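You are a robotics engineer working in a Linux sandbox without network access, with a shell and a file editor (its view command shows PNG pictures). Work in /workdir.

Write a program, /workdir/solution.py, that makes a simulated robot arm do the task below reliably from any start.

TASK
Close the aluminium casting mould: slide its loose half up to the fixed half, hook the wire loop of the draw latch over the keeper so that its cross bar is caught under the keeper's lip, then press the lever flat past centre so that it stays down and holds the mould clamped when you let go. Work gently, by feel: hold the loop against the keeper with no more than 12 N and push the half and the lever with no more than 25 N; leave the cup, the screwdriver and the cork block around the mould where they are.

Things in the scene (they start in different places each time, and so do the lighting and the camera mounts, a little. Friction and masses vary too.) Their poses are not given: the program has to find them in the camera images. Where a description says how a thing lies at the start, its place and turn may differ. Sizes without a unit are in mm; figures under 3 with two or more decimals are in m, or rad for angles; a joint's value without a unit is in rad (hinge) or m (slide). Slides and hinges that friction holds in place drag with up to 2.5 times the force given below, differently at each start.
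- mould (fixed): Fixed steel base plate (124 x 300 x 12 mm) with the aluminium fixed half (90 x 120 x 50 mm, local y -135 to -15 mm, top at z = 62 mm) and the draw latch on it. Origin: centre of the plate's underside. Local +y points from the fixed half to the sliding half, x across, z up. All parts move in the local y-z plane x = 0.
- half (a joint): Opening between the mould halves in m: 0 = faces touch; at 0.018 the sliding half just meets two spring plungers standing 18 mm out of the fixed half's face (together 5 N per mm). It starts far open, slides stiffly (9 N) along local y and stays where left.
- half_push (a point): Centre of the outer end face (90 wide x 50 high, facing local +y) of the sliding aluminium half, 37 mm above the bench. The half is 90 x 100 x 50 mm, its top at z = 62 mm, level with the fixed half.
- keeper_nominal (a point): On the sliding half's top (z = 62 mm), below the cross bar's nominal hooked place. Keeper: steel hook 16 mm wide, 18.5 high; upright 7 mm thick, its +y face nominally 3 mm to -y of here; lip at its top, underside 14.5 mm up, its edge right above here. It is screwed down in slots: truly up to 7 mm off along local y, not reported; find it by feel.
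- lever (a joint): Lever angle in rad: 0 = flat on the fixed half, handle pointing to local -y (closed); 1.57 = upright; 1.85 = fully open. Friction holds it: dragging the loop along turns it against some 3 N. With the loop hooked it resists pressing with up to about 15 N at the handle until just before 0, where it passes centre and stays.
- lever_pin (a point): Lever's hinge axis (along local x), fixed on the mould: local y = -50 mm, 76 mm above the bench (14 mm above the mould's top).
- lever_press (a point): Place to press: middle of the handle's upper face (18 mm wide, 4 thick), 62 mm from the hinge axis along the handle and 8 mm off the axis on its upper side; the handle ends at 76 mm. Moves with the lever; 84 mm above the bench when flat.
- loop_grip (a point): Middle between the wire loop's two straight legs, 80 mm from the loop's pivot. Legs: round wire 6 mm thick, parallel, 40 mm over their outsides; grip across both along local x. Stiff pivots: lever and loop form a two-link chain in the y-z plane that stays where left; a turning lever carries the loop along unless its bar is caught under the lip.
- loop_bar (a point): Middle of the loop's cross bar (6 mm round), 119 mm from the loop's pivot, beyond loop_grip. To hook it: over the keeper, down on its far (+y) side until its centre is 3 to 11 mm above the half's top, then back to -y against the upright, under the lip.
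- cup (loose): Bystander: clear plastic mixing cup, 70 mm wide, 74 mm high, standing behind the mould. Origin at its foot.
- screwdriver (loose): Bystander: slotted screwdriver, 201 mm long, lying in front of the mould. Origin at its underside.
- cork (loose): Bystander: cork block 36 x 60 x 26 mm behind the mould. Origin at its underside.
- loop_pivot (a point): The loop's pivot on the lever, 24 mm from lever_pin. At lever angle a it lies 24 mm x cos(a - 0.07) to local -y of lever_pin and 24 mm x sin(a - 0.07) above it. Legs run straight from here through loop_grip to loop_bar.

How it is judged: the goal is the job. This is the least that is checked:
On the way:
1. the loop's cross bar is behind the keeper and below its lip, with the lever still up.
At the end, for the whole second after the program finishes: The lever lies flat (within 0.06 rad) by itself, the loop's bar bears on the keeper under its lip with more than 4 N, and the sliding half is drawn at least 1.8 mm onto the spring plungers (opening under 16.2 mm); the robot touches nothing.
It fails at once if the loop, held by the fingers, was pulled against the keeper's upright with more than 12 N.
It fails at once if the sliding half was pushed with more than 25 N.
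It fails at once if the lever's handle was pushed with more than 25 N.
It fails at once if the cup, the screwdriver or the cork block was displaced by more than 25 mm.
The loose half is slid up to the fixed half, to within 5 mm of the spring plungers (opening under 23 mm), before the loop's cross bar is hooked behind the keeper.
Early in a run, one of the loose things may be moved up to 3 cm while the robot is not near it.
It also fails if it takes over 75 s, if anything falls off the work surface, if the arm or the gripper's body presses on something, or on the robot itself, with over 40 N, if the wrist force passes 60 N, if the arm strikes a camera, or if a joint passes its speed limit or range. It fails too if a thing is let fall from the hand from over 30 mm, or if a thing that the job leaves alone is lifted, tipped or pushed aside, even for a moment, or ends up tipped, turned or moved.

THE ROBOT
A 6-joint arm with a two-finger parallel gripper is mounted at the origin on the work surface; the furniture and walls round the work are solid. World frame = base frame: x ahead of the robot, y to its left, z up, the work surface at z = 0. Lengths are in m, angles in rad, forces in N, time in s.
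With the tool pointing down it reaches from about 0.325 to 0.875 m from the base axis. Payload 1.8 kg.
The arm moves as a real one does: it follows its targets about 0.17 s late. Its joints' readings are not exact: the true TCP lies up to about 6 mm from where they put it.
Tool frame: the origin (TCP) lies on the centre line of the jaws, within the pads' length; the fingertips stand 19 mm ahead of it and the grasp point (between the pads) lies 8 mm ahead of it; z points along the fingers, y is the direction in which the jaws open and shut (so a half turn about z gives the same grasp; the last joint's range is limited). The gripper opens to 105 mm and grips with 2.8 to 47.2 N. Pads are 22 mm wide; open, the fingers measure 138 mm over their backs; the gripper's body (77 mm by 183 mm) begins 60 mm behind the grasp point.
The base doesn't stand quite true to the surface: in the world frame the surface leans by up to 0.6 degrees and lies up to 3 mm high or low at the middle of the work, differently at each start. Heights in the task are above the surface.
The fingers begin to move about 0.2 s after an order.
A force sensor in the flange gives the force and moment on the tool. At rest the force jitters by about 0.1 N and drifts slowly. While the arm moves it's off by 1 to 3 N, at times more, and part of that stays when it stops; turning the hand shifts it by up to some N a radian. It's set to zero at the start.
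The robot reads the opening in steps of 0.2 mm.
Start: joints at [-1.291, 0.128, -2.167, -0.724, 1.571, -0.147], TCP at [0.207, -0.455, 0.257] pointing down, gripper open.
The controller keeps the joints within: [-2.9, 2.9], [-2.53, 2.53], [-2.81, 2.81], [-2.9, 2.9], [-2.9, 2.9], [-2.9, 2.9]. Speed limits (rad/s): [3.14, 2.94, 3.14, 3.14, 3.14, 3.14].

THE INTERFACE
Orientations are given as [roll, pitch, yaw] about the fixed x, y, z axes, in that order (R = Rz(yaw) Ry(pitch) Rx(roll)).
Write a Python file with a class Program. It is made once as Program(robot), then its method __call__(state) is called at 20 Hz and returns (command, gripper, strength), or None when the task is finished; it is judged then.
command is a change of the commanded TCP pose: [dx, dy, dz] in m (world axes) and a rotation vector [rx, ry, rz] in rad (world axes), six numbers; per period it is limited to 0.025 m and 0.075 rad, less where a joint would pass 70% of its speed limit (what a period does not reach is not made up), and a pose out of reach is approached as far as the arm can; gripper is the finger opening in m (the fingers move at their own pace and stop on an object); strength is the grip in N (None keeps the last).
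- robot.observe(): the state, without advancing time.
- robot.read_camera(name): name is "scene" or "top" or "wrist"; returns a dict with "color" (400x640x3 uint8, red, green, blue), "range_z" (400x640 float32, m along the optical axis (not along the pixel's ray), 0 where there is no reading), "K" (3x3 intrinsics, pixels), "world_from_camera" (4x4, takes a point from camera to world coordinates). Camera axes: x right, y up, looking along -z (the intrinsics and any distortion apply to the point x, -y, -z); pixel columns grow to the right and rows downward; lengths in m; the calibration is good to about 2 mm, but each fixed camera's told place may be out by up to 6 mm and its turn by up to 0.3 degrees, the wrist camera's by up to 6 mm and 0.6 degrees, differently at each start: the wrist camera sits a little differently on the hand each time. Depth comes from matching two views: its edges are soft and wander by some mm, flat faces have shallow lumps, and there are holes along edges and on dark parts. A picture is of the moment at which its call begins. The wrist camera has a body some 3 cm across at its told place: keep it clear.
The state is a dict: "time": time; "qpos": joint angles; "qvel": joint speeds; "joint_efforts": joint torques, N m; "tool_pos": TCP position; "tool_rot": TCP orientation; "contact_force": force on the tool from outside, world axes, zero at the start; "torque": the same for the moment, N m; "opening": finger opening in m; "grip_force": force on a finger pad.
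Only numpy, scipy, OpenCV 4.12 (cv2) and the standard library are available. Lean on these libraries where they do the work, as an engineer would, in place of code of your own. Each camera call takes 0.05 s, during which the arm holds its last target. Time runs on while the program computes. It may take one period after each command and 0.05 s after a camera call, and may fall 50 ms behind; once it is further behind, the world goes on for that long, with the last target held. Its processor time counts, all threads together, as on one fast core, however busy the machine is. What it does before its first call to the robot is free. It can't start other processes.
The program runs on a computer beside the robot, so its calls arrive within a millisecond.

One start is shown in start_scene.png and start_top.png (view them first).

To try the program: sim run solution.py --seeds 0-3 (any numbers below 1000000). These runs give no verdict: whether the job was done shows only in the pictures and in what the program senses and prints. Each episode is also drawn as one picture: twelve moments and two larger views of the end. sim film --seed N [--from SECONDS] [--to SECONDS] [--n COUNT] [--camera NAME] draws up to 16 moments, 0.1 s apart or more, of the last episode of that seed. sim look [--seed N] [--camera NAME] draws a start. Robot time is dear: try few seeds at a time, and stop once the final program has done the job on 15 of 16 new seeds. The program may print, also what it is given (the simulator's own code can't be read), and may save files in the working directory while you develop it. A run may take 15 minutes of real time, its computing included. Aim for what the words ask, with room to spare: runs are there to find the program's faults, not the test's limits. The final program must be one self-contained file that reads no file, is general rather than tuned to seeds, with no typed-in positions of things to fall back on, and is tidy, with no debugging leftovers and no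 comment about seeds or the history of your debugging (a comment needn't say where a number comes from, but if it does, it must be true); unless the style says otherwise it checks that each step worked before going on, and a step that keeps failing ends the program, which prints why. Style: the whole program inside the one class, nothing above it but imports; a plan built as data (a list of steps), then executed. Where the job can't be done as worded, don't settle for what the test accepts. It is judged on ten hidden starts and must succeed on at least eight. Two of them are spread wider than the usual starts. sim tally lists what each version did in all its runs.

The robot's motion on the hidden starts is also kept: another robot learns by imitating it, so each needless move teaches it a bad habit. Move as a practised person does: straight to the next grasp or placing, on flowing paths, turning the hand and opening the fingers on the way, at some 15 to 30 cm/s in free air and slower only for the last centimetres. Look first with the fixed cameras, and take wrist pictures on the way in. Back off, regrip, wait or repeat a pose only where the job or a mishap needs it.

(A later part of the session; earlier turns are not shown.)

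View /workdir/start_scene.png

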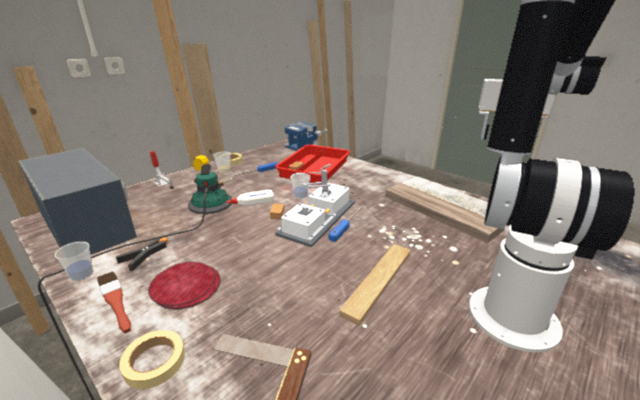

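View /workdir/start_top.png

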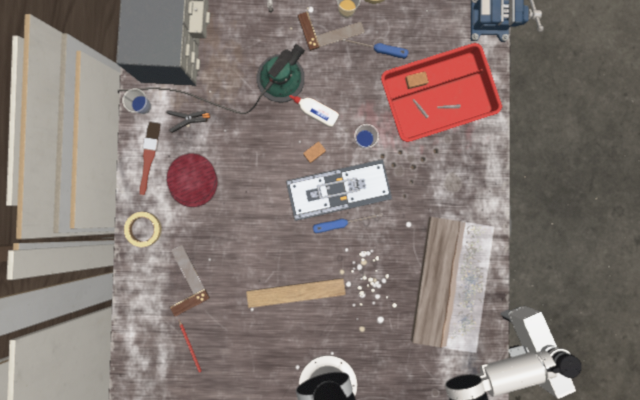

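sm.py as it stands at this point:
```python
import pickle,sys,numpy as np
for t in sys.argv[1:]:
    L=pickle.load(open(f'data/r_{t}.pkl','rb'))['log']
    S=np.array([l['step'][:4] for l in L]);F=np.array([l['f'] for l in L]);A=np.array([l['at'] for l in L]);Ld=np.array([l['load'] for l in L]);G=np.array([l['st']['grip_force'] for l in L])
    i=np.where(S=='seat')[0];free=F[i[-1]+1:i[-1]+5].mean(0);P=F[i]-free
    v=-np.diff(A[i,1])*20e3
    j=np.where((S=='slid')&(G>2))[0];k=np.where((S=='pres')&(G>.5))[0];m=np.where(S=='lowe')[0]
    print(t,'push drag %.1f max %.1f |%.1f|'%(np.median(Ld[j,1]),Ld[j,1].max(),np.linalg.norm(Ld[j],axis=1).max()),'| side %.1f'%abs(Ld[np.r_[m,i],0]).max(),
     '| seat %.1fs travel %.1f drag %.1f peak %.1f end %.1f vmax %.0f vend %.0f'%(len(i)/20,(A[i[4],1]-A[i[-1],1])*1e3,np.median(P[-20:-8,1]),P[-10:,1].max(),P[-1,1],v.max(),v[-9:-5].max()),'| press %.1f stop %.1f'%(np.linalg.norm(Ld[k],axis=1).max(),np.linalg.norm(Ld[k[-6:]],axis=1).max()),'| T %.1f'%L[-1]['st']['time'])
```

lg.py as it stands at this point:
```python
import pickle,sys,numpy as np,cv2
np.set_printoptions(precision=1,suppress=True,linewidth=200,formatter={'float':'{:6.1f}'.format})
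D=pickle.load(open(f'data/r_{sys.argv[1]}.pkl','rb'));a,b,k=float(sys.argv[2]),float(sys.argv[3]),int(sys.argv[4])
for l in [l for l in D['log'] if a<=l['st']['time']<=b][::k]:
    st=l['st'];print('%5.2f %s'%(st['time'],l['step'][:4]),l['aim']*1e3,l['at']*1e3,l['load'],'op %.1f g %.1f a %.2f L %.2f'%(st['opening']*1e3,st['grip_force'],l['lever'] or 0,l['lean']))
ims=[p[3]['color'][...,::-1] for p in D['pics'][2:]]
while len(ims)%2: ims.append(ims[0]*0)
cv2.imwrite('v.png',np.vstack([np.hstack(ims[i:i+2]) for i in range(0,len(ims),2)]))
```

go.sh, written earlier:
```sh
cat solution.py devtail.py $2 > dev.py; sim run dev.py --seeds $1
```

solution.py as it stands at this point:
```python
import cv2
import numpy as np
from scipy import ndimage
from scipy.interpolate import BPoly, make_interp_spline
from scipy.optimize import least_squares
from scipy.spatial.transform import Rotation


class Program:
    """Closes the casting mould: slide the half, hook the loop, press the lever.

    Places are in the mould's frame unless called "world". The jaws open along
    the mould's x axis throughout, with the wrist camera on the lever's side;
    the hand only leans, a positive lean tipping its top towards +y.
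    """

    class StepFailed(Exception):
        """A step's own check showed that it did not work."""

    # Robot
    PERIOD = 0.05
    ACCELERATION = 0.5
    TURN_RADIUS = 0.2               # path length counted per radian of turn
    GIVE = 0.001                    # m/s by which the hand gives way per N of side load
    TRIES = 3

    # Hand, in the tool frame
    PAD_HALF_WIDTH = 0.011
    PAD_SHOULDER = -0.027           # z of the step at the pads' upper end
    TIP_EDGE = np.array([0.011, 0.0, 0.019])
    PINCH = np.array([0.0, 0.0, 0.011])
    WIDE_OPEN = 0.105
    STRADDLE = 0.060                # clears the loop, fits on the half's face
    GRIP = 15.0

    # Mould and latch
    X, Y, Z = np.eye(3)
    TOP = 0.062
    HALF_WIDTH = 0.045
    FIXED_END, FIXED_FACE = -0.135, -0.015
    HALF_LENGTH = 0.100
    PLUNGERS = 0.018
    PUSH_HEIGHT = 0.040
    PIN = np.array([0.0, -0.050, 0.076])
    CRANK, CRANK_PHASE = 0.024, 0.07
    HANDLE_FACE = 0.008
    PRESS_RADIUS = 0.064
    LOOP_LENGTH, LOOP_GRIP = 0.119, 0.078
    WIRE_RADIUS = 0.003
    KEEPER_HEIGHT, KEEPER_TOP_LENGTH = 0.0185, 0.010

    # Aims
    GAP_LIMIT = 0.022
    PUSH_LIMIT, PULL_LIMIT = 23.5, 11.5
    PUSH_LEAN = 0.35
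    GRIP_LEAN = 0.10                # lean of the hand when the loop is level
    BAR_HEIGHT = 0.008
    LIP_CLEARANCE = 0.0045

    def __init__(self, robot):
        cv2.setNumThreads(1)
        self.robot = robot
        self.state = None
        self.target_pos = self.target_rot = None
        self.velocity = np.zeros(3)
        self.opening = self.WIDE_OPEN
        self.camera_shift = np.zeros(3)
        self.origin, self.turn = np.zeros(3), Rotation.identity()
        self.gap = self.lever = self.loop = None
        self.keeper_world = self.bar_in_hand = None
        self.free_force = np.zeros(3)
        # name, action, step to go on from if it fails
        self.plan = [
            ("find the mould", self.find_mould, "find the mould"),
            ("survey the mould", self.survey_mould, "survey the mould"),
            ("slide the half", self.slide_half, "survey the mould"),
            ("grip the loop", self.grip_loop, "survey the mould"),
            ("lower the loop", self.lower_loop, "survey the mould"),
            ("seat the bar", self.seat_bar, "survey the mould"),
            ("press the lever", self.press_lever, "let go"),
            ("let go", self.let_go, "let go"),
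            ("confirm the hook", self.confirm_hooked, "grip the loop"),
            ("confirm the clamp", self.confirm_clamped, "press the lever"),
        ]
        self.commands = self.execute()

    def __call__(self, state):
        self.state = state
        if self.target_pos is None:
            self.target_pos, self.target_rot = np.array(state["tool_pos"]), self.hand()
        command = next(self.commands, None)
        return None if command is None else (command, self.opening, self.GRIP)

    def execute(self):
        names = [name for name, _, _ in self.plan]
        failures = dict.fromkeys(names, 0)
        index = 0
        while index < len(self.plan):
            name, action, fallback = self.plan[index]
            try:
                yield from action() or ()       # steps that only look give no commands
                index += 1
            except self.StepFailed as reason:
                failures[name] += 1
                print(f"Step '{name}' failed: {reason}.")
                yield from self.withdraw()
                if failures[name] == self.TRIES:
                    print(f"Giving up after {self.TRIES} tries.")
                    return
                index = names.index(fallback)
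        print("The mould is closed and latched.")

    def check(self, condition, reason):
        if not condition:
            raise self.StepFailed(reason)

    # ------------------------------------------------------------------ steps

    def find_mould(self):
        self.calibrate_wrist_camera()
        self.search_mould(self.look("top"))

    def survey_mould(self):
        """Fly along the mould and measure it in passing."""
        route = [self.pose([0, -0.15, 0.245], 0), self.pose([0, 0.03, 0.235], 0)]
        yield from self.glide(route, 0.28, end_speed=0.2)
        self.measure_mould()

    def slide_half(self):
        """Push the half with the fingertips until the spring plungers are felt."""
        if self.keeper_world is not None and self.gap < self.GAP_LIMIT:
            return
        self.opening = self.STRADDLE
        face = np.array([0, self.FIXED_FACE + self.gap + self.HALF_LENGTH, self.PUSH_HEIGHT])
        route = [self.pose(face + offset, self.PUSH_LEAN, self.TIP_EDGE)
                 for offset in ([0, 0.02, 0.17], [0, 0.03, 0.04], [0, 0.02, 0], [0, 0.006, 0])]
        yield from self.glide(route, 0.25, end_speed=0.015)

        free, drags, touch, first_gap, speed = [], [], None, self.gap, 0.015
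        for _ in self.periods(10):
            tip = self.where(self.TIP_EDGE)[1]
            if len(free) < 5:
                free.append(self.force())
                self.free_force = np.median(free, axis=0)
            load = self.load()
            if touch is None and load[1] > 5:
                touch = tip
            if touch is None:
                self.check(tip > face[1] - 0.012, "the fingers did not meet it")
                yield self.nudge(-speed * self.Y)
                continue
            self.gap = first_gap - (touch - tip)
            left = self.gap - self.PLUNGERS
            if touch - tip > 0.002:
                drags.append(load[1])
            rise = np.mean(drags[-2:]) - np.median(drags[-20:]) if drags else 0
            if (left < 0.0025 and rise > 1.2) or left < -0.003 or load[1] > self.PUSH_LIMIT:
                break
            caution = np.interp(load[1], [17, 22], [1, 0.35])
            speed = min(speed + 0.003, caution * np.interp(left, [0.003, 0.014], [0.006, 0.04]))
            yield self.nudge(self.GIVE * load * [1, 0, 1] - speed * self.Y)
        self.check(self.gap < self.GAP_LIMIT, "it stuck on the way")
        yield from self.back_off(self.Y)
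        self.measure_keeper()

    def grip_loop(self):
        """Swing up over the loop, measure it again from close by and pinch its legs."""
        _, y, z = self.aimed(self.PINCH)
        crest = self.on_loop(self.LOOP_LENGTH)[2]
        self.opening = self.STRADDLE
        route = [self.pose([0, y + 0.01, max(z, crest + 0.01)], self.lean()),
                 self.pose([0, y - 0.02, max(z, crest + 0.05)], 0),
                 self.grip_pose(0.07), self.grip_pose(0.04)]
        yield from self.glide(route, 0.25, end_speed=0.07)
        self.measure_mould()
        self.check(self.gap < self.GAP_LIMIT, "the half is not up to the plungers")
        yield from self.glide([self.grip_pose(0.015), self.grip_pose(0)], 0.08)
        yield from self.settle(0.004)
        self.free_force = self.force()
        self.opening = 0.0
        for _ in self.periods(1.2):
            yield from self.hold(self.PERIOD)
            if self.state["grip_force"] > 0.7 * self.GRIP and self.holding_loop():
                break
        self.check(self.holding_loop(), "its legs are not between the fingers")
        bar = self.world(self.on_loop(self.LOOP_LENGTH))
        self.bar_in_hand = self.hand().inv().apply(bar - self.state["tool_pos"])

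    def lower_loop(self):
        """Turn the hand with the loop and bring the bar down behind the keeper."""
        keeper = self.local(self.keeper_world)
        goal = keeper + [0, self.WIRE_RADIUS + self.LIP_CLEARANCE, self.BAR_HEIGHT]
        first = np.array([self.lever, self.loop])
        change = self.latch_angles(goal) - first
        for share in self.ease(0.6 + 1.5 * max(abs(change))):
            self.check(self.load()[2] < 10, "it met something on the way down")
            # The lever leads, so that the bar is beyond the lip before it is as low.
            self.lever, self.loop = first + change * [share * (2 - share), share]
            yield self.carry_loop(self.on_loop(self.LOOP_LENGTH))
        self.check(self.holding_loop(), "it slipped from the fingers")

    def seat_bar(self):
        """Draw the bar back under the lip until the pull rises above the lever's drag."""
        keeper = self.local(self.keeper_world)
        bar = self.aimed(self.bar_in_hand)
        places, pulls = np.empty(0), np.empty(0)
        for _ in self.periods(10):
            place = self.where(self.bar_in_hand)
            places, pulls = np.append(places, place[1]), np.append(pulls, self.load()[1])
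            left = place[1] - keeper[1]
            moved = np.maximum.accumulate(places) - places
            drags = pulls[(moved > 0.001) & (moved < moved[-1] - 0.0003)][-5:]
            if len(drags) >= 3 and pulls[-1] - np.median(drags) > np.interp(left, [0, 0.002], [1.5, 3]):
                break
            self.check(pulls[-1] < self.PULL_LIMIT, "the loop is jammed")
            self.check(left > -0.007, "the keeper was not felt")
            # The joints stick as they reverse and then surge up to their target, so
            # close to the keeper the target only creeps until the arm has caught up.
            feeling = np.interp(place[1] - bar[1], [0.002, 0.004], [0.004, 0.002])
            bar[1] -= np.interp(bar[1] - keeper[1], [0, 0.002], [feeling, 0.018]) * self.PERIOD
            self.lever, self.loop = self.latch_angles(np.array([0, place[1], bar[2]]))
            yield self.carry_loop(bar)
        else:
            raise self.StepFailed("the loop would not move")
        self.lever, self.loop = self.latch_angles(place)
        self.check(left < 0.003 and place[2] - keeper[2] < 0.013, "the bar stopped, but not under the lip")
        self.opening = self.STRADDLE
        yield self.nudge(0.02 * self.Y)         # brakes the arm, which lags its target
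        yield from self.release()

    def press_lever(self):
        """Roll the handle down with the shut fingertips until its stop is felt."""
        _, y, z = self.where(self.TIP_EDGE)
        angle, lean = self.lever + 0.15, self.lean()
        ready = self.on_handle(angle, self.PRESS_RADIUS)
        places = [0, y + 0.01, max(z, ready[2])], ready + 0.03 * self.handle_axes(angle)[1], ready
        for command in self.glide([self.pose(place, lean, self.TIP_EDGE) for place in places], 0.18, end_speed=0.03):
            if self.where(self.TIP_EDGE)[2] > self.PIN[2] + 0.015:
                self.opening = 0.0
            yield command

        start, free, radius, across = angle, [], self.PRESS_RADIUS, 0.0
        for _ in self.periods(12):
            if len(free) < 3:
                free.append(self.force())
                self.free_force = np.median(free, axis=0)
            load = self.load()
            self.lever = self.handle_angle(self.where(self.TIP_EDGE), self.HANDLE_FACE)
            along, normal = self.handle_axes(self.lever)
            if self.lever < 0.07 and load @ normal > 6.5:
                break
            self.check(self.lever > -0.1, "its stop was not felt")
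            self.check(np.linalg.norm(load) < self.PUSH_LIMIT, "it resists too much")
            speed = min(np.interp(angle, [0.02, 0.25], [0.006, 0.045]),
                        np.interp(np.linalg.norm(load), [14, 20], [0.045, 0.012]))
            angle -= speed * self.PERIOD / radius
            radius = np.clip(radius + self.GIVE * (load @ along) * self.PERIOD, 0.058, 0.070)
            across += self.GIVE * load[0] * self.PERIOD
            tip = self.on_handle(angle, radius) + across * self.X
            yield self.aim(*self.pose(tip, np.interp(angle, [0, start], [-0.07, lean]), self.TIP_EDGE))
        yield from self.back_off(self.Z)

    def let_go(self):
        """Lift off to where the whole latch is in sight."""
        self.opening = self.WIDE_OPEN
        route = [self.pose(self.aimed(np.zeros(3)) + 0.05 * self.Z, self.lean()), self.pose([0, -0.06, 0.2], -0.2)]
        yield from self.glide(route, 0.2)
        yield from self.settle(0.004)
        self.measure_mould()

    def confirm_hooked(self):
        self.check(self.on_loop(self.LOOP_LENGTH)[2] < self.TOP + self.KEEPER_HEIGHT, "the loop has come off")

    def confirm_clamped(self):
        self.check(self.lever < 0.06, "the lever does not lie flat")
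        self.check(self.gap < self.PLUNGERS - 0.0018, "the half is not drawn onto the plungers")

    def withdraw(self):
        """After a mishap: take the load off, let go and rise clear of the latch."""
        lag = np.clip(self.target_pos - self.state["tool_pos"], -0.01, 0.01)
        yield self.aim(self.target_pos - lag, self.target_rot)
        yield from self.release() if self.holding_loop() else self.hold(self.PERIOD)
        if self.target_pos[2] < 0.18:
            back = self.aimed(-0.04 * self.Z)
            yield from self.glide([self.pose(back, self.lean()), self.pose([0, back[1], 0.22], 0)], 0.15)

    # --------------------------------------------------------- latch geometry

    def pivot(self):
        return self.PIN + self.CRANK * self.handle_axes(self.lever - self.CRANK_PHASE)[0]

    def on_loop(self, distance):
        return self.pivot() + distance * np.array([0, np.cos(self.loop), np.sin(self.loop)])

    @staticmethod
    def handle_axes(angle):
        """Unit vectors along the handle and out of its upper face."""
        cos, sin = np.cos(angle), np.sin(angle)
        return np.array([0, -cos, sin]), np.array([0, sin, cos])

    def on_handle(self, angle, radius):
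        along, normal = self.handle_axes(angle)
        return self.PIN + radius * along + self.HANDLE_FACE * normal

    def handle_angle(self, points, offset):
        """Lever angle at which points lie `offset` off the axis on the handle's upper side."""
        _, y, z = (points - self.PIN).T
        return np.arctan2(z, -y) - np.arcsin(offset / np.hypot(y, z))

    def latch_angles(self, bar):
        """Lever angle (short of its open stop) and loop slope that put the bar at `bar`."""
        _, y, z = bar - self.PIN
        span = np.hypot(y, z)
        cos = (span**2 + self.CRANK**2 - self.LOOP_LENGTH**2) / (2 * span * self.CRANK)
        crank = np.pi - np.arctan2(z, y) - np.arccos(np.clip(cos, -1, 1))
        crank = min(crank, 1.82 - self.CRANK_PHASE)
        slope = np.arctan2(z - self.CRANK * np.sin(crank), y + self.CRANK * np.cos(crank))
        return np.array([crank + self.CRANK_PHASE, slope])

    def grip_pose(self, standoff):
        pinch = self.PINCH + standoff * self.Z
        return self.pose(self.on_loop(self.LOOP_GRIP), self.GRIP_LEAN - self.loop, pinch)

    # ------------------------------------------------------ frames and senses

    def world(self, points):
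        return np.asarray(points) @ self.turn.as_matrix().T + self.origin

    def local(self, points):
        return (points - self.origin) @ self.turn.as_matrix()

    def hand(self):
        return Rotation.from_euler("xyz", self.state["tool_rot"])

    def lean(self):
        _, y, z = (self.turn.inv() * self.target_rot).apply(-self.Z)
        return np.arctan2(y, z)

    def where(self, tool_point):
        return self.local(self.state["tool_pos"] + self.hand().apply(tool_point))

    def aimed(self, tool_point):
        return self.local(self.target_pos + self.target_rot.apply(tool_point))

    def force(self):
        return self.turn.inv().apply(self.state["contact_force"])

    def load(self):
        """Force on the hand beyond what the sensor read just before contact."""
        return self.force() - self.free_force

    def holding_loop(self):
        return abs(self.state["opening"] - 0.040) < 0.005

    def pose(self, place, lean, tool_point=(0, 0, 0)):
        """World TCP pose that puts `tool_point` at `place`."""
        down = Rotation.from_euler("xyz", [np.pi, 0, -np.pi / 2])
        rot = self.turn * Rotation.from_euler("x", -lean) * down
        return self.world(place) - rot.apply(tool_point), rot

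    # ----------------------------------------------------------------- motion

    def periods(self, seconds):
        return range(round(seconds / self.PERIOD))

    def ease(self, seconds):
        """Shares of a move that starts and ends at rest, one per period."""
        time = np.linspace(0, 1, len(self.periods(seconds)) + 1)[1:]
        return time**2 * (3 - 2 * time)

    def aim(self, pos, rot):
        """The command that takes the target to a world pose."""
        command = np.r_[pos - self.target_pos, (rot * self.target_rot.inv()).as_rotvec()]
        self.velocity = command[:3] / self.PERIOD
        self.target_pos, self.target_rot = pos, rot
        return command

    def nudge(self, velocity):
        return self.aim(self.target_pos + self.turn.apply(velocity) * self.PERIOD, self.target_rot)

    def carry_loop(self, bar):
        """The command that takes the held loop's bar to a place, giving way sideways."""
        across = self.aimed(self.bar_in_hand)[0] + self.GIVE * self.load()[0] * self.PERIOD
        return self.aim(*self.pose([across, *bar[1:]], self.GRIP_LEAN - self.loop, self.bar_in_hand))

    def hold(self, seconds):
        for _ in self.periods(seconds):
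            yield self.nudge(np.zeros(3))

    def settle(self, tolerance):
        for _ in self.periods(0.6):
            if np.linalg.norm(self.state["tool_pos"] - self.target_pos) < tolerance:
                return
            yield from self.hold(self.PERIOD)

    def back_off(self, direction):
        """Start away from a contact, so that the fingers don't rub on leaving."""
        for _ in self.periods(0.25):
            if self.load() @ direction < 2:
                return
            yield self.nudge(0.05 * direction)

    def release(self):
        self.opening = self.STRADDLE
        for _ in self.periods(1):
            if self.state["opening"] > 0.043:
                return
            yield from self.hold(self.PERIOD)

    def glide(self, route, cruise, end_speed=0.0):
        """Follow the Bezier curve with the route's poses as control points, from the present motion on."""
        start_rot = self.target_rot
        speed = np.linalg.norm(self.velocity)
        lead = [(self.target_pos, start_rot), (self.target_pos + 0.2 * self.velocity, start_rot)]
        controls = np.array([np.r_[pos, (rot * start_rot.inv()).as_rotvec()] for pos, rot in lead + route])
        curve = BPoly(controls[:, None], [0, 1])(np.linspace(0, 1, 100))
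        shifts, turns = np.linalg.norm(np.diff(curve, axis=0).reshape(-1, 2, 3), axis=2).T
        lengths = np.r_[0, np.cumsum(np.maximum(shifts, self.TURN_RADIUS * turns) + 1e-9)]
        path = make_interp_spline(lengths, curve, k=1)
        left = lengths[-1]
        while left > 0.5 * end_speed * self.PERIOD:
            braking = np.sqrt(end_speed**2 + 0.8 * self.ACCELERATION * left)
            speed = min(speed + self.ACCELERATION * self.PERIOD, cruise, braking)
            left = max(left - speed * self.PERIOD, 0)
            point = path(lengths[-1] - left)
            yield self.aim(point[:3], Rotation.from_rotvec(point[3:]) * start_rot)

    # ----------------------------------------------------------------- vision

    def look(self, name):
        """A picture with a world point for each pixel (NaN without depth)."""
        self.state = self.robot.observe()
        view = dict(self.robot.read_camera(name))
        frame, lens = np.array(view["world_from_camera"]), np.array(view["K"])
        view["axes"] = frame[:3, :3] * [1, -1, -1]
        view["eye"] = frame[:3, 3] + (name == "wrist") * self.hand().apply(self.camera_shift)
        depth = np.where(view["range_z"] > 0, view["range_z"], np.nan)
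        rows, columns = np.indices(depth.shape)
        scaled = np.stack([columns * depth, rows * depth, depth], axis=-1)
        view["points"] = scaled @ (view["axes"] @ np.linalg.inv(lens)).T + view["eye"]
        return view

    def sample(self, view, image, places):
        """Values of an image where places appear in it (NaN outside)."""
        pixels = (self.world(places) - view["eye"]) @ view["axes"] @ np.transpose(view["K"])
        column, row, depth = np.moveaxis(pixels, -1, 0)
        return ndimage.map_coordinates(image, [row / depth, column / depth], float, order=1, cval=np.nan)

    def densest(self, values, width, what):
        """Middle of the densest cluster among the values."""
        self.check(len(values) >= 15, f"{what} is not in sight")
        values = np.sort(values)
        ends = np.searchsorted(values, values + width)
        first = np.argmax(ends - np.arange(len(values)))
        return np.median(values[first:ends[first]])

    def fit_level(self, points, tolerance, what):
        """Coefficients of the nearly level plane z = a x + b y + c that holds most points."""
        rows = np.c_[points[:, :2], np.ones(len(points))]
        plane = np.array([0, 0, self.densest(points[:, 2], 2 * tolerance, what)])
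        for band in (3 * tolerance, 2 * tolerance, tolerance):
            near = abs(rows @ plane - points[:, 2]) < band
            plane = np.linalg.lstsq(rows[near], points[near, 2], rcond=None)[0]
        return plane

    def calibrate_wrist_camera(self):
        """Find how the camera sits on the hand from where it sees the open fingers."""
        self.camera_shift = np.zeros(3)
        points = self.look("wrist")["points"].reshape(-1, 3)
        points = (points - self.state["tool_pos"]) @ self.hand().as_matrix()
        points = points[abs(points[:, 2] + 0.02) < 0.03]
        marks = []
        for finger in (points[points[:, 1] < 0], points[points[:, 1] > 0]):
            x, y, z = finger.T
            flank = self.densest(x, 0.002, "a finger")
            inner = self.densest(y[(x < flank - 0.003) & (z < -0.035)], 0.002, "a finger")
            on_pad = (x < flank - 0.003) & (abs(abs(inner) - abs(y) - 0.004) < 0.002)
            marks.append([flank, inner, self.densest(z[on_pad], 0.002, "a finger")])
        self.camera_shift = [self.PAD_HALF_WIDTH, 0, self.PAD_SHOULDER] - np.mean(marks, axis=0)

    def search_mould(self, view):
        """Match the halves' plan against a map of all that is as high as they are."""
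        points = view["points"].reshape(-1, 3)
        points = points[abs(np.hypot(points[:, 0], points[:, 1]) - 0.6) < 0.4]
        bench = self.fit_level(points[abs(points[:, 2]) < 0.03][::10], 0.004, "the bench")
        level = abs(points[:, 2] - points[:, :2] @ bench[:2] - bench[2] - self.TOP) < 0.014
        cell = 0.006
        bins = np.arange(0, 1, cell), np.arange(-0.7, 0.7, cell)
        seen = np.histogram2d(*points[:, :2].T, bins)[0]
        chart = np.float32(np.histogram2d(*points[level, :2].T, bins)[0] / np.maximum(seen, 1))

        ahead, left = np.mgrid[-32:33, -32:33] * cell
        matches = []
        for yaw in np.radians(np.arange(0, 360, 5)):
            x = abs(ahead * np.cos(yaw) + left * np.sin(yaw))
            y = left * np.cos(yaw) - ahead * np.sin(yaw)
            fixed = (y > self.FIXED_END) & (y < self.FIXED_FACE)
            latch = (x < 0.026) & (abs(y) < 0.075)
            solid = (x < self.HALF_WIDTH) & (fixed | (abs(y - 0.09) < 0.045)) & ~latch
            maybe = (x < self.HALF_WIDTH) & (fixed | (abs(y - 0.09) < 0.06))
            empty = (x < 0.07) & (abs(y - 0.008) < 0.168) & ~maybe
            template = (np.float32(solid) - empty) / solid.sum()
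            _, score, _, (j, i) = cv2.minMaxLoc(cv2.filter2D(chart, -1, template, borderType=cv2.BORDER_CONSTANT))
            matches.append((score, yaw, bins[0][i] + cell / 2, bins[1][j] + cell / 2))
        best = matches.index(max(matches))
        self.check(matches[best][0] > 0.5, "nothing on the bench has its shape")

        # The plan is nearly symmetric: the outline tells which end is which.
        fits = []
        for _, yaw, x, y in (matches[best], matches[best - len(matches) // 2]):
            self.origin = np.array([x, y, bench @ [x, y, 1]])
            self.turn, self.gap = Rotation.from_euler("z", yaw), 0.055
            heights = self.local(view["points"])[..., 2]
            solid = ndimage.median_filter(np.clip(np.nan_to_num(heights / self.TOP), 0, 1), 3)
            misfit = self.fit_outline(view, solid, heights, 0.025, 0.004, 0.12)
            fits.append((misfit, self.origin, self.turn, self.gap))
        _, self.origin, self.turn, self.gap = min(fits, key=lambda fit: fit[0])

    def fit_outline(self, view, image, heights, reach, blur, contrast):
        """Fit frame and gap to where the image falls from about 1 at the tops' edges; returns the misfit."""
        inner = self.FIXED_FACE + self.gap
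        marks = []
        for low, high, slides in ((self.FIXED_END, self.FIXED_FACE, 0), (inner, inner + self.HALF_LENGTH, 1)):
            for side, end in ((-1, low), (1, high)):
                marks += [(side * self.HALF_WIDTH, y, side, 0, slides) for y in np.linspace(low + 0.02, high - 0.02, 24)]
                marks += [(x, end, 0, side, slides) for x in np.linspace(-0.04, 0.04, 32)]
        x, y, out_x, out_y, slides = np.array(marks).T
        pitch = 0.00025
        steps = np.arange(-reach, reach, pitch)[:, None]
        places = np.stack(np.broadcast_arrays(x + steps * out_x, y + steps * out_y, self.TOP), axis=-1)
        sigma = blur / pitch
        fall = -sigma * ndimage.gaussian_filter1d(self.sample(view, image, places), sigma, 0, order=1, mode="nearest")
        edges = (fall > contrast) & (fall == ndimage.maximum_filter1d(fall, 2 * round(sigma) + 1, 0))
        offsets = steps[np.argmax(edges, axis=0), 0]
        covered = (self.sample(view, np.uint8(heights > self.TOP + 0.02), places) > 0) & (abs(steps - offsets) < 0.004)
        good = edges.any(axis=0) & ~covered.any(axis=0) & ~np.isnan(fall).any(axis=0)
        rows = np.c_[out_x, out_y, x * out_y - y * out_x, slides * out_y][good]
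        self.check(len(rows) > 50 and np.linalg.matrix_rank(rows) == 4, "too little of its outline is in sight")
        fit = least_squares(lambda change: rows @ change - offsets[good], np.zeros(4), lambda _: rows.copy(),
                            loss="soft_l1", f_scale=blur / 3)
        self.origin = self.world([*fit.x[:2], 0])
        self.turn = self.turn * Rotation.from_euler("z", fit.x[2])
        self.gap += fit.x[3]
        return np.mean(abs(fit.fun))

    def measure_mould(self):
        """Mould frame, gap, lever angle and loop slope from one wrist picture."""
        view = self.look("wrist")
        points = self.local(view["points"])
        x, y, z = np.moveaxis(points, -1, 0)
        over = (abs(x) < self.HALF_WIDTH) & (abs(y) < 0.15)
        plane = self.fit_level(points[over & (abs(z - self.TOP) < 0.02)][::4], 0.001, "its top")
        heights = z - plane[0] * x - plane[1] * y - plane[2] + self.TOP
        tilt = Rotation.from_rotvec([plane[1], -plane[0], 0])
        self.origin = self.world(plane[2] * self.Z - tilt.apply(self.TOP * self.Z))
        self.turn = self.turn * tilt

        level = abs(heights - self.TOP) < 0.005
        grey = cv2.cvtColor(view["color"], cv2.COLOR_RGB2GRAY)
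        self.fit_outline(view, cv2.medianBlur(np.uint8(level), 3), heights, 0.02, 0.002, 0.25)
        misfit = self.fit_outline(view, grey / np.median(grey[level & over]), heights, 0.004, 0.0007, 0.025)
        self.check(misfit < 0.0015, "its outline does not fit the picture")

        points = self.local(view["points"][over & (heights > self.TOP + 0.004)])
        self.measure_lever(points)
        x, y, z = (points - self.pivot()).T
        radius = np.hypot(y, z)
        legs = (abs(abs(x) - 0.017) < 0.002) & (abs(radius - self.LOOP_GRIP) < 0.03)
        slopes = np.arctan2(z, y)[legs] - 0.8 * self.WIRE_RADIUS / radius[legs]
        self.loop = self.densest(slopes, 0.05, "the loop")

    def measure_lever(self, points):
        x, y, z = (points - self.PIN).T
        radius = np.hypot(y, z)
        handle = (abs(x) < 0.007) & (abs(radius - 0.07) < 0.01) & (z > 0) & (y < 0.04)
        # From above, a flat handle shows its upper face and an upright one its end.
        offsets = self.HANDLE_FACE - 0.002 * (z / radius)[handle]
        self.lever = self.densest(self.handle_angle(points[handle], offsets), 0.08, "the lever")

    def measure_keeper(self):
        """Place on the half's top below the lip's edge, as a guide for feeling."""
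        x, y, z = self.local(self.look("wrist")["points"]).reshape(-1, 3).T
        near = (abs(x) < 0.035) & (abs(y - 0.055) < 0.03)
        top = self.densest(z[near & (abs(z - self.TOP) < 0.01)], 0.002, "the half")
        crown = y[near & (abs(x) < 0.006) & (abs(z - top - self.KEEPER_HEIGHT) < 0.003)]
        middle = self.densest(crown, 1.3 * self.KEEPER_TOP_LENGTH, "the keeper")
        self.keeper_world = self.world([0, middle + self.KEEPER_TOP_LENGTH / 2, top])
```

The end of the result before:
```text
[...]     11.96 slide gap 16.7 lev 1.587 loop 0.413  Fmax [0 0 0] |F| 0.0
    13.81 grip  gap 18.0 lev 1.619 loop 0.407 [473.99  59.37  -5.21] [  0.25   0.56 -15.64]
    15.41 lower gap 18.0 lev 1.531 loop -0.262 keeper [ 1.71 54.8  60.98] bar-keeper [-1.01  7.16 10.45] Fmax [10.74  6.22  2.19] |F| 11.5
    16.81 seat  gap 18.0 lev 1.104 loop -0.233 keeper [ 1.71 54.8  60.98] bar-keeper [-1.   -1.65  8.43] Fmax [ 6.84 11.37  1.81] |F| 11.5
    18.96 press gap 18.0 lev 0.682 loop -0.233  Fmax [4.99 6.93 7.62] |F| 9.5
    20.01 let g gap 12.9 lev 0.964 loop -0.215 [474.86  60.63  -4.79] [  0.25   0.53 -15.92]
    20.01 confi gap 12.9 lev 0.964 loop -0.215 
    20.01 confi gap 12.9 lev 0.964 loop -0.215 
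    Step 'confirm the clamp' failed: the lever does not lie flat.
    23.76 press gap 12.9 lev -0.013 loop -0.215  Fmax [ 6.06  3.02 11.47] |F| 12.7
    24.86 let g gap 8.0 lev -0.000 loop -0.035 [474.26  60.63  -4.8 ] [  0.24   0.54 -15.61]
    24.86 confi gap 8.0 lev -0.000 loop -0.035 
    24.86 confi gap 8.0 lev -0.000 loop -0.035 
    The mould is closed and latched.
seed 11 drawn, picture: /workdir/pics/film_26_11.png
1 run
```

```bash
cd /workdir; ls data/r_*; cat > pf.py <<'E'
import pickle,glob,numpy as np
np.set_printoptions(precision=1,suppress=True,linewidth=200)
for f in sorted(glob.glob('data/r_*.pkl')):
    L=[l for l in pickle.load(open(f,'rb'))['log'] if l['step'][:4]=='pres' and 'load' in l]
    if not L: continue
    a0=L[0]['lever'];L=[l for l in L if l['lever']!=a0];a=np.array([l['lever'] for l in L]);F=np.array([l['load'] for l in L])
    n=F[:,1]*np.sin(a)+F[:,2]*np.cos(a)
    print(f,'%.2f'%a0,np.array([n[np.argmax(a<a0-d)] for d in (-.05,0,.1,.2,.3,.4,.5,.6)]),'late',np.array([n[np.argmax(a<d)] for d in (.15,.1,.07,.04)]))
E
python3 pf.py; python3 sm.py 21485; python3 lg.py 21485 15.9 17 1
```

View /workdir/pics/film_25_10.png

```text
data/r_20455.pkl
data/r_20896.pkl
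data/r_21485.pkl
data/r_37448.pkl
data/r_38825.pkl
data/r_42085.pkl
data/r_4684.pkl
data/r_57268.pkl
data/r_6547.pkl
data/r_72600.pkl
data/r_7510.pkl
data/r_20455.pkl 1.01 [5.1 5.5 6.4 6.6 5.8 4.9 3.8 2.4] late [-1.2 -1.7 -1.5 -1.9]
data/r_20896.pkl 1.26 [ 5.2  6.4  8.6  9.2 10.1 10.5  9.7  9.8] late [ 1.2 -0.1 -0.5 -0.5]
data/r_21485.pkl 1.10 [3.2 4.9 5.9 7.5 8.5 7.5 8.4 7.7] late [2.3 1.  0.6 0.7]
data/r_37448.pkl 0.81 [4.6 4.9 4.8 5.4 6.  5.4 3.9 3. ] late [2.5 1.7 1.5 1.7]
data/r_38825.pkl 1.24 [ 3.4  6.6  8.5  8.6  9.6 10.1  9.5  8.7] late [ 1.1  0.2 -0.4 -0.1]
data/r_42085.pkl 1.31 [ 2.   5.9  8.5  9.5 11.8 11.9 11.9 11. ] late [ 1.3 -0.2  0.3  0.8]
data/r_4684.pkl 1.37 [ 2.9  6.9  9.5 11.7 12.9 11.9 11.4 12.6] late [ 1.1 -0.5  0.   0.1]
data/r_57268.pkl 1.10 [0.6 5.  5.6 6.4 7.6 8.3 7.4 5.8] late [1.7 1.4 1.8 1.3]
data/r_72600.pkl 1.20 [ 6.8  7.4  8.9  9.6 11.3 10.6  9.9  8.6] late [1.6 0.8 0.6 0.8]
data/r_7510.pkl 1.15 [5.4 6.6 8.3 7.8 8.1 7.9 7.1 5.6] late [-0.8 -1.3 -1.2 -1.4]
21485 push drag 12.1 max 14.9 |15.0| | side 10.7 | seat 1.4s travel 7.5 drag 4.4 peak 8.5 end 6.6 vmax 20 vend 10 | press 12.7 stop 12.7 | T 24.9
15.91 seat [   0.4   54.7   69.0] [   0.7   60.2   68.8] [  -3.3    6.8    1.1] op 39.4 g 15.1 a 1.44 L 0.36
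15.96 seat [   0.3   54.6   69.0] [   0.5   60.1   68.9] [  -1.7    6.7    1.3] op 39.4 g 15.1 a 1.43 L 0.36
16.01 seat [   0.3   54.5   69.0] [   0.3   59.9   69.0] [  -0.3    6.8    1.0] op 39.4 g 15.1 a 1.43 L 0.36
16.06 seat [   0.4   54.4   69.0] [   0.2   59.6   69.0] [   1.1    7.2    0.8] op 39.4 g 15.1 a 1.41 L 0.36
16.11 seat [   0.5   54.3   69.0] [   0.2   58.8   69.0] [   2.0    7.6    0.5] op 39.4 g 15.0 a 1.37 L 0.36
16.16 seat [   0.6   54.2   69.0] [   0.2   57.8   68.9] [   2.6    7.6    0.6] op 39.4 g 15.0 a 1.33 L 0.35
16.21 seat [   0.7   54.0   69.0] [   0.3   56.7   68.8] [   2.6    7.4    0.5] op 39.4 g 15.0 a 1.28 L 0.35
16.26 seat [   0.8   53.8   69.0] [   0.4   56.0   68.7] [   1.8    7.3   -0.3] op 39.4 g 15.0 a 1.24 L 0.35
16.31 seat [   0.9   53.6   69.0] [   0.4   55.2   68.7] [   0.8    8.0   -0.1] op 39.4 g 15.0 a 1.20 L 0.34
16.36 seat [   0.9   53.4   69.0] [   0.4   54.7   68.8] [   1.3    8.0   -0.2] op 39.4 g 15.0 a 1.17 L 0.34
16.41 seat [   1.0   53.2   69.0] [   0.5   54.3   68.8] [   0.4    8.0    0.2] op 39.4 g 15.0 a 1.15 L 0.34
16.46 seat [   0.9   53.0   69.0] [   0.5   53.8   68.9] [  -0.4    7.6   -0.3] op 39.4 g 15.0 a 1.12 L 0.34
16.51 seat [   0.9   52.8   69.0] [   0.6   53.5   69.0] [  -0.9    8.6    0.5] op 39.4 g 15.0 a 1.11 L 0.33
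16.56 seat [   0.9   53.8   69.0] [   0.6   53.5   69.1] [  -1.6   10.4    0.5] op 39.4 g 15.0 a 1.10 L 0.33
16.61 seat [   0.9   53.8   69.0] [   0.6   53.5   69.3] [  -1.5   11.1    0.3] op 39.4 g 15.0 a 1.10 L 0.33
16.66 seat [   0.9   53.8   69.0] [   0.6   53.5   69.3] [  -1.6   11.4   -0.1] op 39.4 g 15.0 a 1.10 L 0.33
16.71 seat [   0.9   53.8   69.0] [   0.6   53.5   69.4] [  -1.3   10.7   -0.2] op 39.4 g 15.0 a 1.10 L 0.33
16.76 seat [   0.9   53.8   69.0] [   0.6   53.6   69.4] [  -1.6    9.5   -0.6] op 39.4 g 15.0 a 1.10 L 0.33
16.81 pres [   1.5    1.9   77.4] [   1.4    1.1   76.8] [  -0.6    2.9    1.4] op 43.6 g 0.0 a 1.10 L 0.33
16.86 pres [   1.5    2.1   79.9] [   1.6    0.8   76.9] [  -0.1    2.9    1.7] op 51.3 g 0.0 a 1.10 L 0.33
16.91 pres [   1.4    2.2   83.7] [   1.7    0.6   76.9] [   0.1    3.0    1.4] op 56.9 g 0.0 a 1.10 L 0.33
16.96 pres [   1.3    2.1   88.7] [   1.7    0.6   77.0] [  -0.1    2.8    0.7] op 58.9 g 0.0 a 1.10 L 0.33
```

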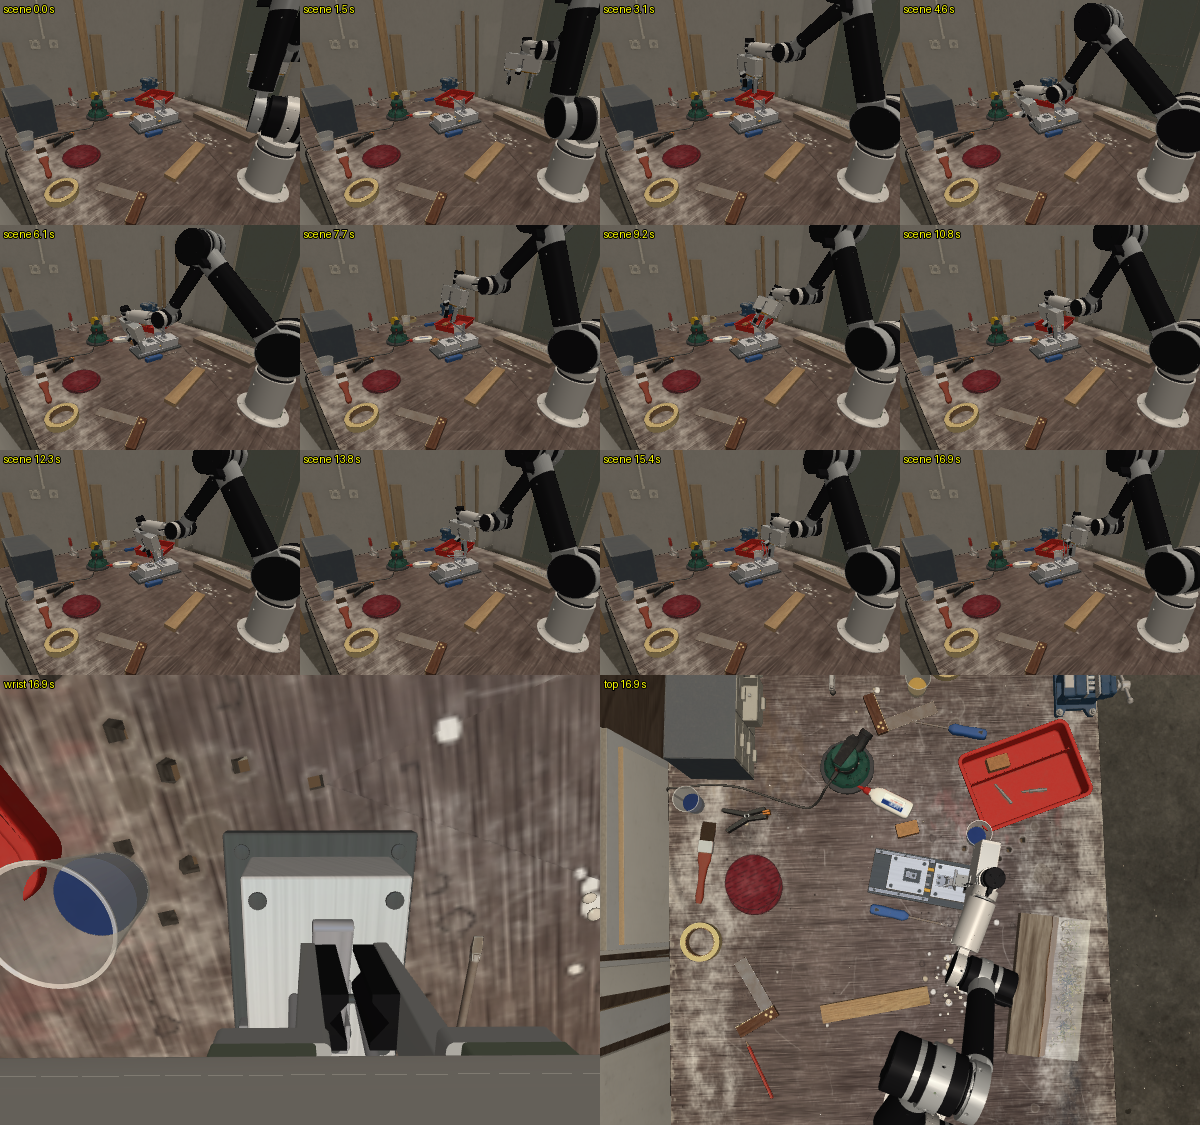

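```bash
cd /workdir; python3 - <<'E'
s=open('solution.py').read()
def rep(a,b):
    global s
    assert s.count(a)==1,a
    s=s.replace(a,b)
rep("start, free, radius, across = angle, [], self.PRESS_RADIUS, 0.0","start, free, resistance = angle, [], 0.0\n        radius, across = self.PRESS_RADIUS, 0.0")
rep('''            self.check(self.lever > -0.1, "its stop was not felt")
''','''            resistance = max(resistance, load @ normal)
            self.check(resistance > 3.2 or start - self.lever < 0.6, "the loop does not draw")
            self.check(self.lever > -0.1, "its stop was not felt")
''')
rep('''        self.free_force = np.zeros(3)
''','''        self.free_force = self.leaning_free_force = np.zeros(3)
''')
rep('''        yield from self.back_off(self.Y)
''','''        self.leaning_free_force = self.free_force
        yield from self.back_off(self.Y)
''')
rep('''        places, pulls = np.empty(0), np.empty(0)
''','''        # The sensor's zero shifts with the lean, which is now about as it was for the push.
        self.free_force = self.leaning_free_force
        places, pulls = np.empty(0), np.empty(0)
''')
open('solution.py','w').write(s)
E
sh go.sh 10 f1.py; cat solution.py | sed -n 1,290p
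```

```text
seed 10: ran (27.32 s, 0.17 s of it while the program computed)
  peaks (forces smoothed over 0.04 s; joint_speed as a share of its limit): {'wrist_N': 14.41, 'joint_speed': 0.33}
  printed:
    tag 93555 shift [ 3.95  4.07 -2.73]
     0.05 find  gap 42.6 lev 0.000 loop 0.000 [602.42 -39.68   1.26] [  0.     0.   -12.67]
     2.77 surve gap 42.0 lev 1.442 loop 0.690 [600.38 -43.26  -2.62] [  0.4    0.39 -11.74]
     6.58 slide gap 16.5 lev 1.442 loop 0.690  Fmax [ 6.42 14.71  8.18] |F| 14.9
     9.28 grip  gap 17.7 lev 1.424 loop 0.677 [599.83 -44.59  -2.51] [  0.42   0.3  -11.62]
    11.28 lower gap 17.7 lev 1.701 loop -0.258 keeper [ 0.5  59.   61.54] bar-keeper [-1.42  7.2   9.98] Fmax [13.68  2.71  2.81] |F| 13.8
    11.82 seat  gap 17.7 lev 1.701 loop -0.258 keeper [ 0.5  59.   61.54] bar-keeper [-0.74  6.81  8.  ] Fmax [6.5  2.06 1.2 ] |F| 6.8
    13.78 press gap 17.7 lev 1.220 loop -0.258  Fmax [0.94 1.95 0.74] |F| 2.1
    Step 'press the lever' failed: the loop does not draw.
    15.68 let g gap 16.4 lev 1.126 loop 0.280 [599.71 -43.19  -2.28] [  0.48   0.35 -11.48]
    15.68 confi gap 16.4 lev 1.126 loop 0.280 
    Step 'confirm the hook' failed: the loop has come off.
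    17.68 grip  gap 17.8 lev 1.179 loop 0.272 [599.19 -44.29  -2.47] [  0.47   0.36 -11.47]
    19.07 lower gap 17.8 lev 1.697 loop -0.259 keeper [ 1.27 58.88 61.46] bar-keeper [-1.72  7.49  9.99] Fmax [12.35  3.64  1.59] |F| 12.7
    20.62 seat  gap 17.8 lev 1.353 loop -0.258 keeper [ 1.27 58.88 61.46] bar-keeper [-2.19 -1.06  7.17] Fmax [7.75 8.5  3.9 ] |F| 8.9
    24.88 press gap 17.8 lev -0.006 loop -0.258  Fmax [ 5.36 12.19  9.31] |F| 12.9
    25.98 let g gap 5.5 lev 0.000 loop -0.041 [599.62 -43.39  -2.31] [  0.47   0.28 -11.51]
    25.98 confi gap 5.5 lev 0.000 loop -0.041 
    25.98 confi gap 5.5 lev 0.000 loop -0.041 
    The mould is closed and latched.
seed 10 drawn, picture: /workdir/pics/film_27_10.png
1 run
import cv2
import numpy as np
from scipy import ndimage
from scipy.interpolate import BPoly, make_interp_spline
from scipy.optimize import least_squares
from scipy.spatial.transform import Rotation


class Program:
    """Closes the casting mould: slide the half, hook the loop, press the lever.

    Places are in the mould's frame unless called "world". The jaws open along
    the mould's x axis throughout, with the wrist camera on the lever's side;
    the hand only leans, a positive lean tipping its top towards +y.
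    """

    class StepFailed(Exception):
        """A step's own check showed that it did not work."""

    # Robot
    PERIOD = 0.05
    ACCELERATION = 0.5
    TURN_RADIUS = 0.2               # path length counted per radian of turn
    GIVE = 0.001                    # m/s by which the hand gives way per N of side load
    TRIES = 3

    # Hand, in the tool frame
    PAD_HALF_WIDTH = 0.011
    PAD_SHOULDER = -0.027           # z of the step at the pads' upper end
    TIP_EDGE = np.array([0.011, 0.0, 0.019])
    PINCH = np.array([0.0, 0.0, 0.011])
    WIDE_OPEN = 0.105
    STRADDLE = 0.060                # clears the loop, fits on the half's face
    GRIP = 15.0

    # Mould and latch
    X, Y, Z = np.eye(3)
    TOP = 0.062
    HALF_WIDTH = 0.045
    FIXED_END, FIXED_FACE = -0.135, -0.015
    HALF_LENGTH = 0.100
    PLUNGERS = 0.018
    PUSH_HEIGHT = 0.040
    PIN = np.array([0.0, -0.050, 0.076])
    CRANK, CRANK_PHASE = 0.024, 0.07
    HANDLE_FACE = 0.008
    PRESS_RADIUS = 0.064
    LOOP_LENGTH, LOOP_GRIP = 0.119, 0.078
    WIRE_RADIUS = 0.003
    KEEPER_HEIGHT, KEEPER_TOP_LENGTH = 0.0185, 0.010

    # Aims
    GAP_LIMIT = 0.022
    PUSH_LIMIT, PULL_LIMIT = 23.5, 11.5
    PUSH_LEAN = 0.35
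    GRIP_LEAN = 0.10                # lean of the hand when the loop is level
    BAR_HEIGHT = 0.008
    LIP_CLEARANCE = 0.0045

    def __init__(self, robot):
        cv2.setNumThreads(1)
        self.robot = robot
        self.state = None
        self.target_pos = self.target_rot = None
        self.velocity = np.zeros(3)
        self.opening = self.WIDE_OPEN
        self.camera_shift = np.zeros(3)
        self.origin, self.turn = np.zeros(3), Rotation.identity()
        self.gap = self.lever = self.loop = None
        self.keeper_world = self.bar_in_hand = None
        self.free_force = self.leaning_free_force = np.zeros(3)
        # name, action, step to go on from if it fails
        self.plan = [
            ("find the mould", self.find_mould, "find the mould"),
            ("survey the mould", self.survey_mould, "survey the mould"),
            ("slide the half", self.slide_half, "survey the mould"),
            ("grip the loop", self.grip_loop, "survey the mould"),
            ("lower the loop", self.lower_loop, "survey the mould"),
            ("seat the bar", self.seat_bar, "survey the mould"),
            ("press the lever", self.press_lever, "let go"),
            ("let go", self.let_go, "let go"),
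            ("confirm the hook", self.confirm_hooked, "grip the loop"),
            ("confirm the clamp", self.confirm_clamped, "press the lever"),
        ]
        self.commands = self.execute()

    def __call__(self, state):
        self.state = state
        if self.target_pos is None:
            self.target_pos, self.target_rot = np.array(state["tool_pos"]), self.hand()
        command = next(self.commands, None)
        return None if command is None else (command, self.opening, self.GRIP)

    def execute(self):
        names = [name for name, _, _ in self.plan]
        failures = dict.fromkeys(names, 0)
        index = 0
        while index < len(self.plan):
            name, action, fallback = self.plan[index]
            try:
                yield from action() or ()       # steps that only look give no commands
                index += 1
            except self.StepFailed as reason:
                failures[name] += 1
                print(f"Step '{name}' failed: {reason}.")
                yield from self.withdraw()
                if failures[name] == self.TRIES:
                    print(f"Giving up after {self.TRIES} tries.")
                    return
                index = names.index(fallback)
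        print("The mould is closed and latched.")

    def check(self, condition, reason):
        if not condition:
            raise self.StepFailed(reason)

    # ------------------------------------------------------------------ steps

    def find_mould(self):
        self.calibrate_wrist_camera()
        self.search_mould(self.look("top"))

    def survey_mould(self):
        """Fly along the mould and measure it in passing."""
        route = [self.pose([0, -0.15, 0.245], 0), self.pose([0, 0.03, 0.235], 0)]
        yield from self.glide(route, 0.28, end_speed=0.2)
        self.measure_mould()

    def slide_half(self):
        """Push the half with the fingertips until the spring plungers are felt."""
        if self.keeper_world is not None and self.gap < self.GAP_LIMIT:
            return
        self.opening = self.STRADDLE
        face = np.array([0, self.FIXED_FACE + self.gap + self.HALF_LENGTH, self.PUSH_HEIGHT])
        route = [self.pose(face + offset, self.PUSH_LEAN, self.TIP_EDGE)
                 for offset in ([0, 0.02, 0.17], [0, 0.03, 0.04], [0, 0.02, 0], [0, 0.006, 0])]
        yield from self.glide(route, 0.25, end_speed=0.015)

        free, drags, touch, first_gap, speed = [], [], None, self.gap, 0.015
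        for _ in self.periods(10):
            tip = self.where(self.TIP_EDGE)[1]
            if len(free) < 5:
                free.append(self.force())
                self.free_force = np.median(free, axis=0)
            load = self.load()
            if touch is None and load[1] > 5:
                touch = tip
            if touch is None:
                self.check(tip > face[1] - 0.012, "the fingers did not meet it")
                yield self.nudge(-speed * self.Y)
                continue
            self.gap = first_gap - (touch - tip)
            left = self.gap - self.PLUNGERS
            if touch - tip > 0.002:
                drags.append(load[1])
            rise = np.mean(drags[-2:]) - np.median(drags[-20:]) if drags else 0
            if (left < 0.0025 and rise > 1.2) or left < -0.003 or load[1] > self.PUSH_LIMIT:
                break
            caution = np.interp(load[1], [17, 22], [1, 0.35])
            speed = min(speed + 0.003, caution * np.interp(left, [0.003, 0.014], [0.006, 0.04]))
            yield self.nudge(self.GIVE * load * [1, 0, 1] - speed * self.Y)
        self.check(self.gap < self.GAP_LIMIT, "it stuck on the way")
        self.leaning_free_force = self.free_force
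        yield from self.back_off(self.Y)
        self.measure_keeper()

    def grip_loop(self):
        """Swing up over the loop, measure it again from close by and pinch its legs."""
        _, y, z = self.aimed(self.PINCH)
        crest = self.on_loop(self.LOOP_LENGTH)[2]
        self.opening = self.STRADDLE
        route = [self.pose([0, y + 0.01, max(z, crest + 0.01)], self.lean()),
                 self.pose([0, y - 0.02, max(z, crest + 0.05)], 0),
                 self.grip_pose(0.07), self.grip_pose(0.04)]
        yield from self.glide(route, 0.25, end_speed=0.07)
        self.measure_mould()
        self.check(self.gap < self.GAP_LIMIT, "the half is not up to the plungers")
        yield from self.glide([self.grip_pose(0.015), self.grip_pose(0)], 0.08)
        yield from self.settle(0.004)
        self.free_force = self.force()
        self.opening = 0.0
        for _ in self.periods(1.2):
            yield from self.hold(self.PERIOD)
            if self.state["grip_force"] > 0.7 * self.GRIP and self.holding_loop():
                break
        self.check(self.holding_loop(), "its legs are not between the fingers")
        bar = self.world(self.on_loop(self.LOOP_LENGTH))
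        self.bar_in_hand = self.hand().inv().apply(bar - self.state["tool_pos"])

    def lower_loop(self):
        """Turn the hand with the loop and bring the bar down behind the keeper."""
        keeper = self.local(self.keeper_world)
        goal = keeper + [0, self.WIRE_RADIUS + self.LIP_CLEARANCE, self.BAR_HEIGHT]
        first = np.array([self.lever, self.loop])
        change = self.latch_angles(goal) - first
        for share in self.ease(0.6 + 1.5 * max(abs(change))):
            self.check(self.load()[2] < 10, "it met something on the way down")
            # The lever leads, so that the bar is beyond the lip before it is as low.
            self.lever, self.loop = first + change * [share * (2 - share), share]
            yield self.carry_loop(self.on_loop(self.LOOP_LENGTH))
        self.check(self.holding_loop(), "it slipped from the fingers")

    def seat_bar(self):
        """Draw the bar back under the lip until the pull rises above the lever's drag."""
        keeper = self.local(self.keeper_world)
        bar = self.aimed(self.bar_in_hand)
        # The sensor's zero shifts with the lean, which is now about as it was for the push.
        self.free_force = self.leaning_free_force
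        places, pulls = np.empty(0), np.empty(0)
        for _ in self.periods(10):
            place = self.where(self.bar_in_hand)
            places, pulls = np.append(places, place[1]), np.append(pulls, self.load()[1])
            left = place[1] - keeper[1]
            moved = np.maximum.accumulate(places) - places
            drags = pulls[(moved > 0.001) & (moved < moved[-1] - 0.0003)][-5:]
            if len(drags) >= 3 and pulls[-1] - np.median(drags) > np.interp(left, [0, 0.002], [1.5, 3]):
                break
            self.check(pulls[-1] < self.PULL_LIMIT, "the loop is jammed")
            self.check(left > -0.007, "the keeper was not felt")
            # The joints stick as they reverse and then surge up to their target, so
            # close to the keeper the target only creeps until the arm has caught up.
            feeling = np.interp(place[1] - bar[1], [0.002, 0.004], [0.004, 0.002])
            bar[1] -= np.interp(bar[1] - keeper[1], [0, 0.002], [feeling, 0.018]) * self.PERIOD
            self.lever, self.loop = self.latch_angles(np.array([0, place[1], bar[2]]))
            yield self.carry_loop(bar)
        else:
            raise self.StepFailed("the loop would not move")
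        self.lever, self.loop = self.latch_angles(place)
        self.check(left < 0.003 and place[2] - keeper[2] < 0.013, "the bar stopped, but not under the lip")
        self.opening = self.STRADDLE
        yield self.nudge(0.02 * self.Y)         # brakes the arm, which lags its target
        yield from self.release()

    def press_lever(self):
        """Roll the handle down with the shut fingertips until its stop is felt."""
        _, y, z = self.where(self.TIP_EDGE)
        angle, lean = self.lever + 0.15, self.lean()
        ready = self.on_handle(angle, self.PRESS_RADIUS)
        places = [0, y + 0.01, max(z, ready[2])], ready + 0.03 * self.handle_axes(angle)[1], ready
        for command in self.glide([self.pose(place, lean, self.TIP_EDGE) for place in places], 0.18, end_speed=0.03):
            if self.where(self.TIP_EDGE)[2] > self.PIN[2] + 0.015:
                self.opening = 0.0
            yield command

        start, free, resistance = angle, [], 0.0
        radius, across = self.PRESS_RADIUS, 0.0
        for _ in self.periods(12):
            if len(free) < 3:
                free.append(self.force())
                self.free_force = np.median(free, axis=0)
            load = self.load()
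            self.lever = self.handle_angle(self.where(self.TIP_EDGE), self.HANDLE_FACE)
            along, normal = self.handle_axes(self.lever)
            if self.lever < 0.07 and load @ normal > 6.5:
                break
            resistance = max(resistance, load @ normal)
            self.check(resistance > 3.2 or start - self.lever < 0.6, "the loop does not draw")
            self.check(self.lever > -0.1, "its stop was not felt")
            self.check(np.linalg.norm(load) < self.PUSH_LIMIT, "it resists too much")
            speed = min(np.interp(angle, [0.02, 0.25], [0.006, 0.045]),
                        np.interp(np.linalg.norm(load), [14, 20], [0.045, 0.012]))
            angle -= speed * self.PERIOD / radius
            radius = np.clip(radius + self.GIVE * (load @ along) * self.PERIOD, 0.058, 0.070)
            across += self.GIVE * load[0] * self.PERIOD
            tip = self.on_handle(angle, radius) + across * self.X
            yield self.aim(*self.pose(tip, np.interp(angle, [0, start], [-0.07, lean]), self.TIP_EDGE))
        yield from self.back_off(self.Z)

    def let_go(self):
        """Lift off to where the whole latch is in sight."""
        self.opening = self.WIDE_OPEN
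        route = [self.pose(self.aimed(np.zeros(3)) + 0.05 * self.Z, self.lean()), self.pose([0, -0.06, 0.2], -0.2)]
        yield from self.glide(route, 0.2)
        yield from self.settle(0.004)
        self.measure_mould()

    def confirm_hooked(self):
        self.check(self.on_loop(self.LOOP_LENGTH)[2] < self.TOP + self.KEEPER_HEIGHT, "the loop has come off")

    def confirm_clamped(self):
        self.check(self.lever < 0.06, "the lever does not lie flat")
        self.check(self.gap < self.PLUNGERS - 0.0018, "the half is not drawn onto the plungers")

    def withdraw(self):
        """After a mishap: take the load off, let go and rise clear of the latch."""
        lag = np.clip(self.target_pos - self.state["tool_pos"], -0.01, 0.01)
        yield self.aim(self.target_pos - lag, self.target_rot)
        yield from self.release() if self.holding_loop() else self.hold(self.PERIOD)
        if self.target_pos[2] < 0.18:
            back = self.aimed(-0.04 * self.Z)
```

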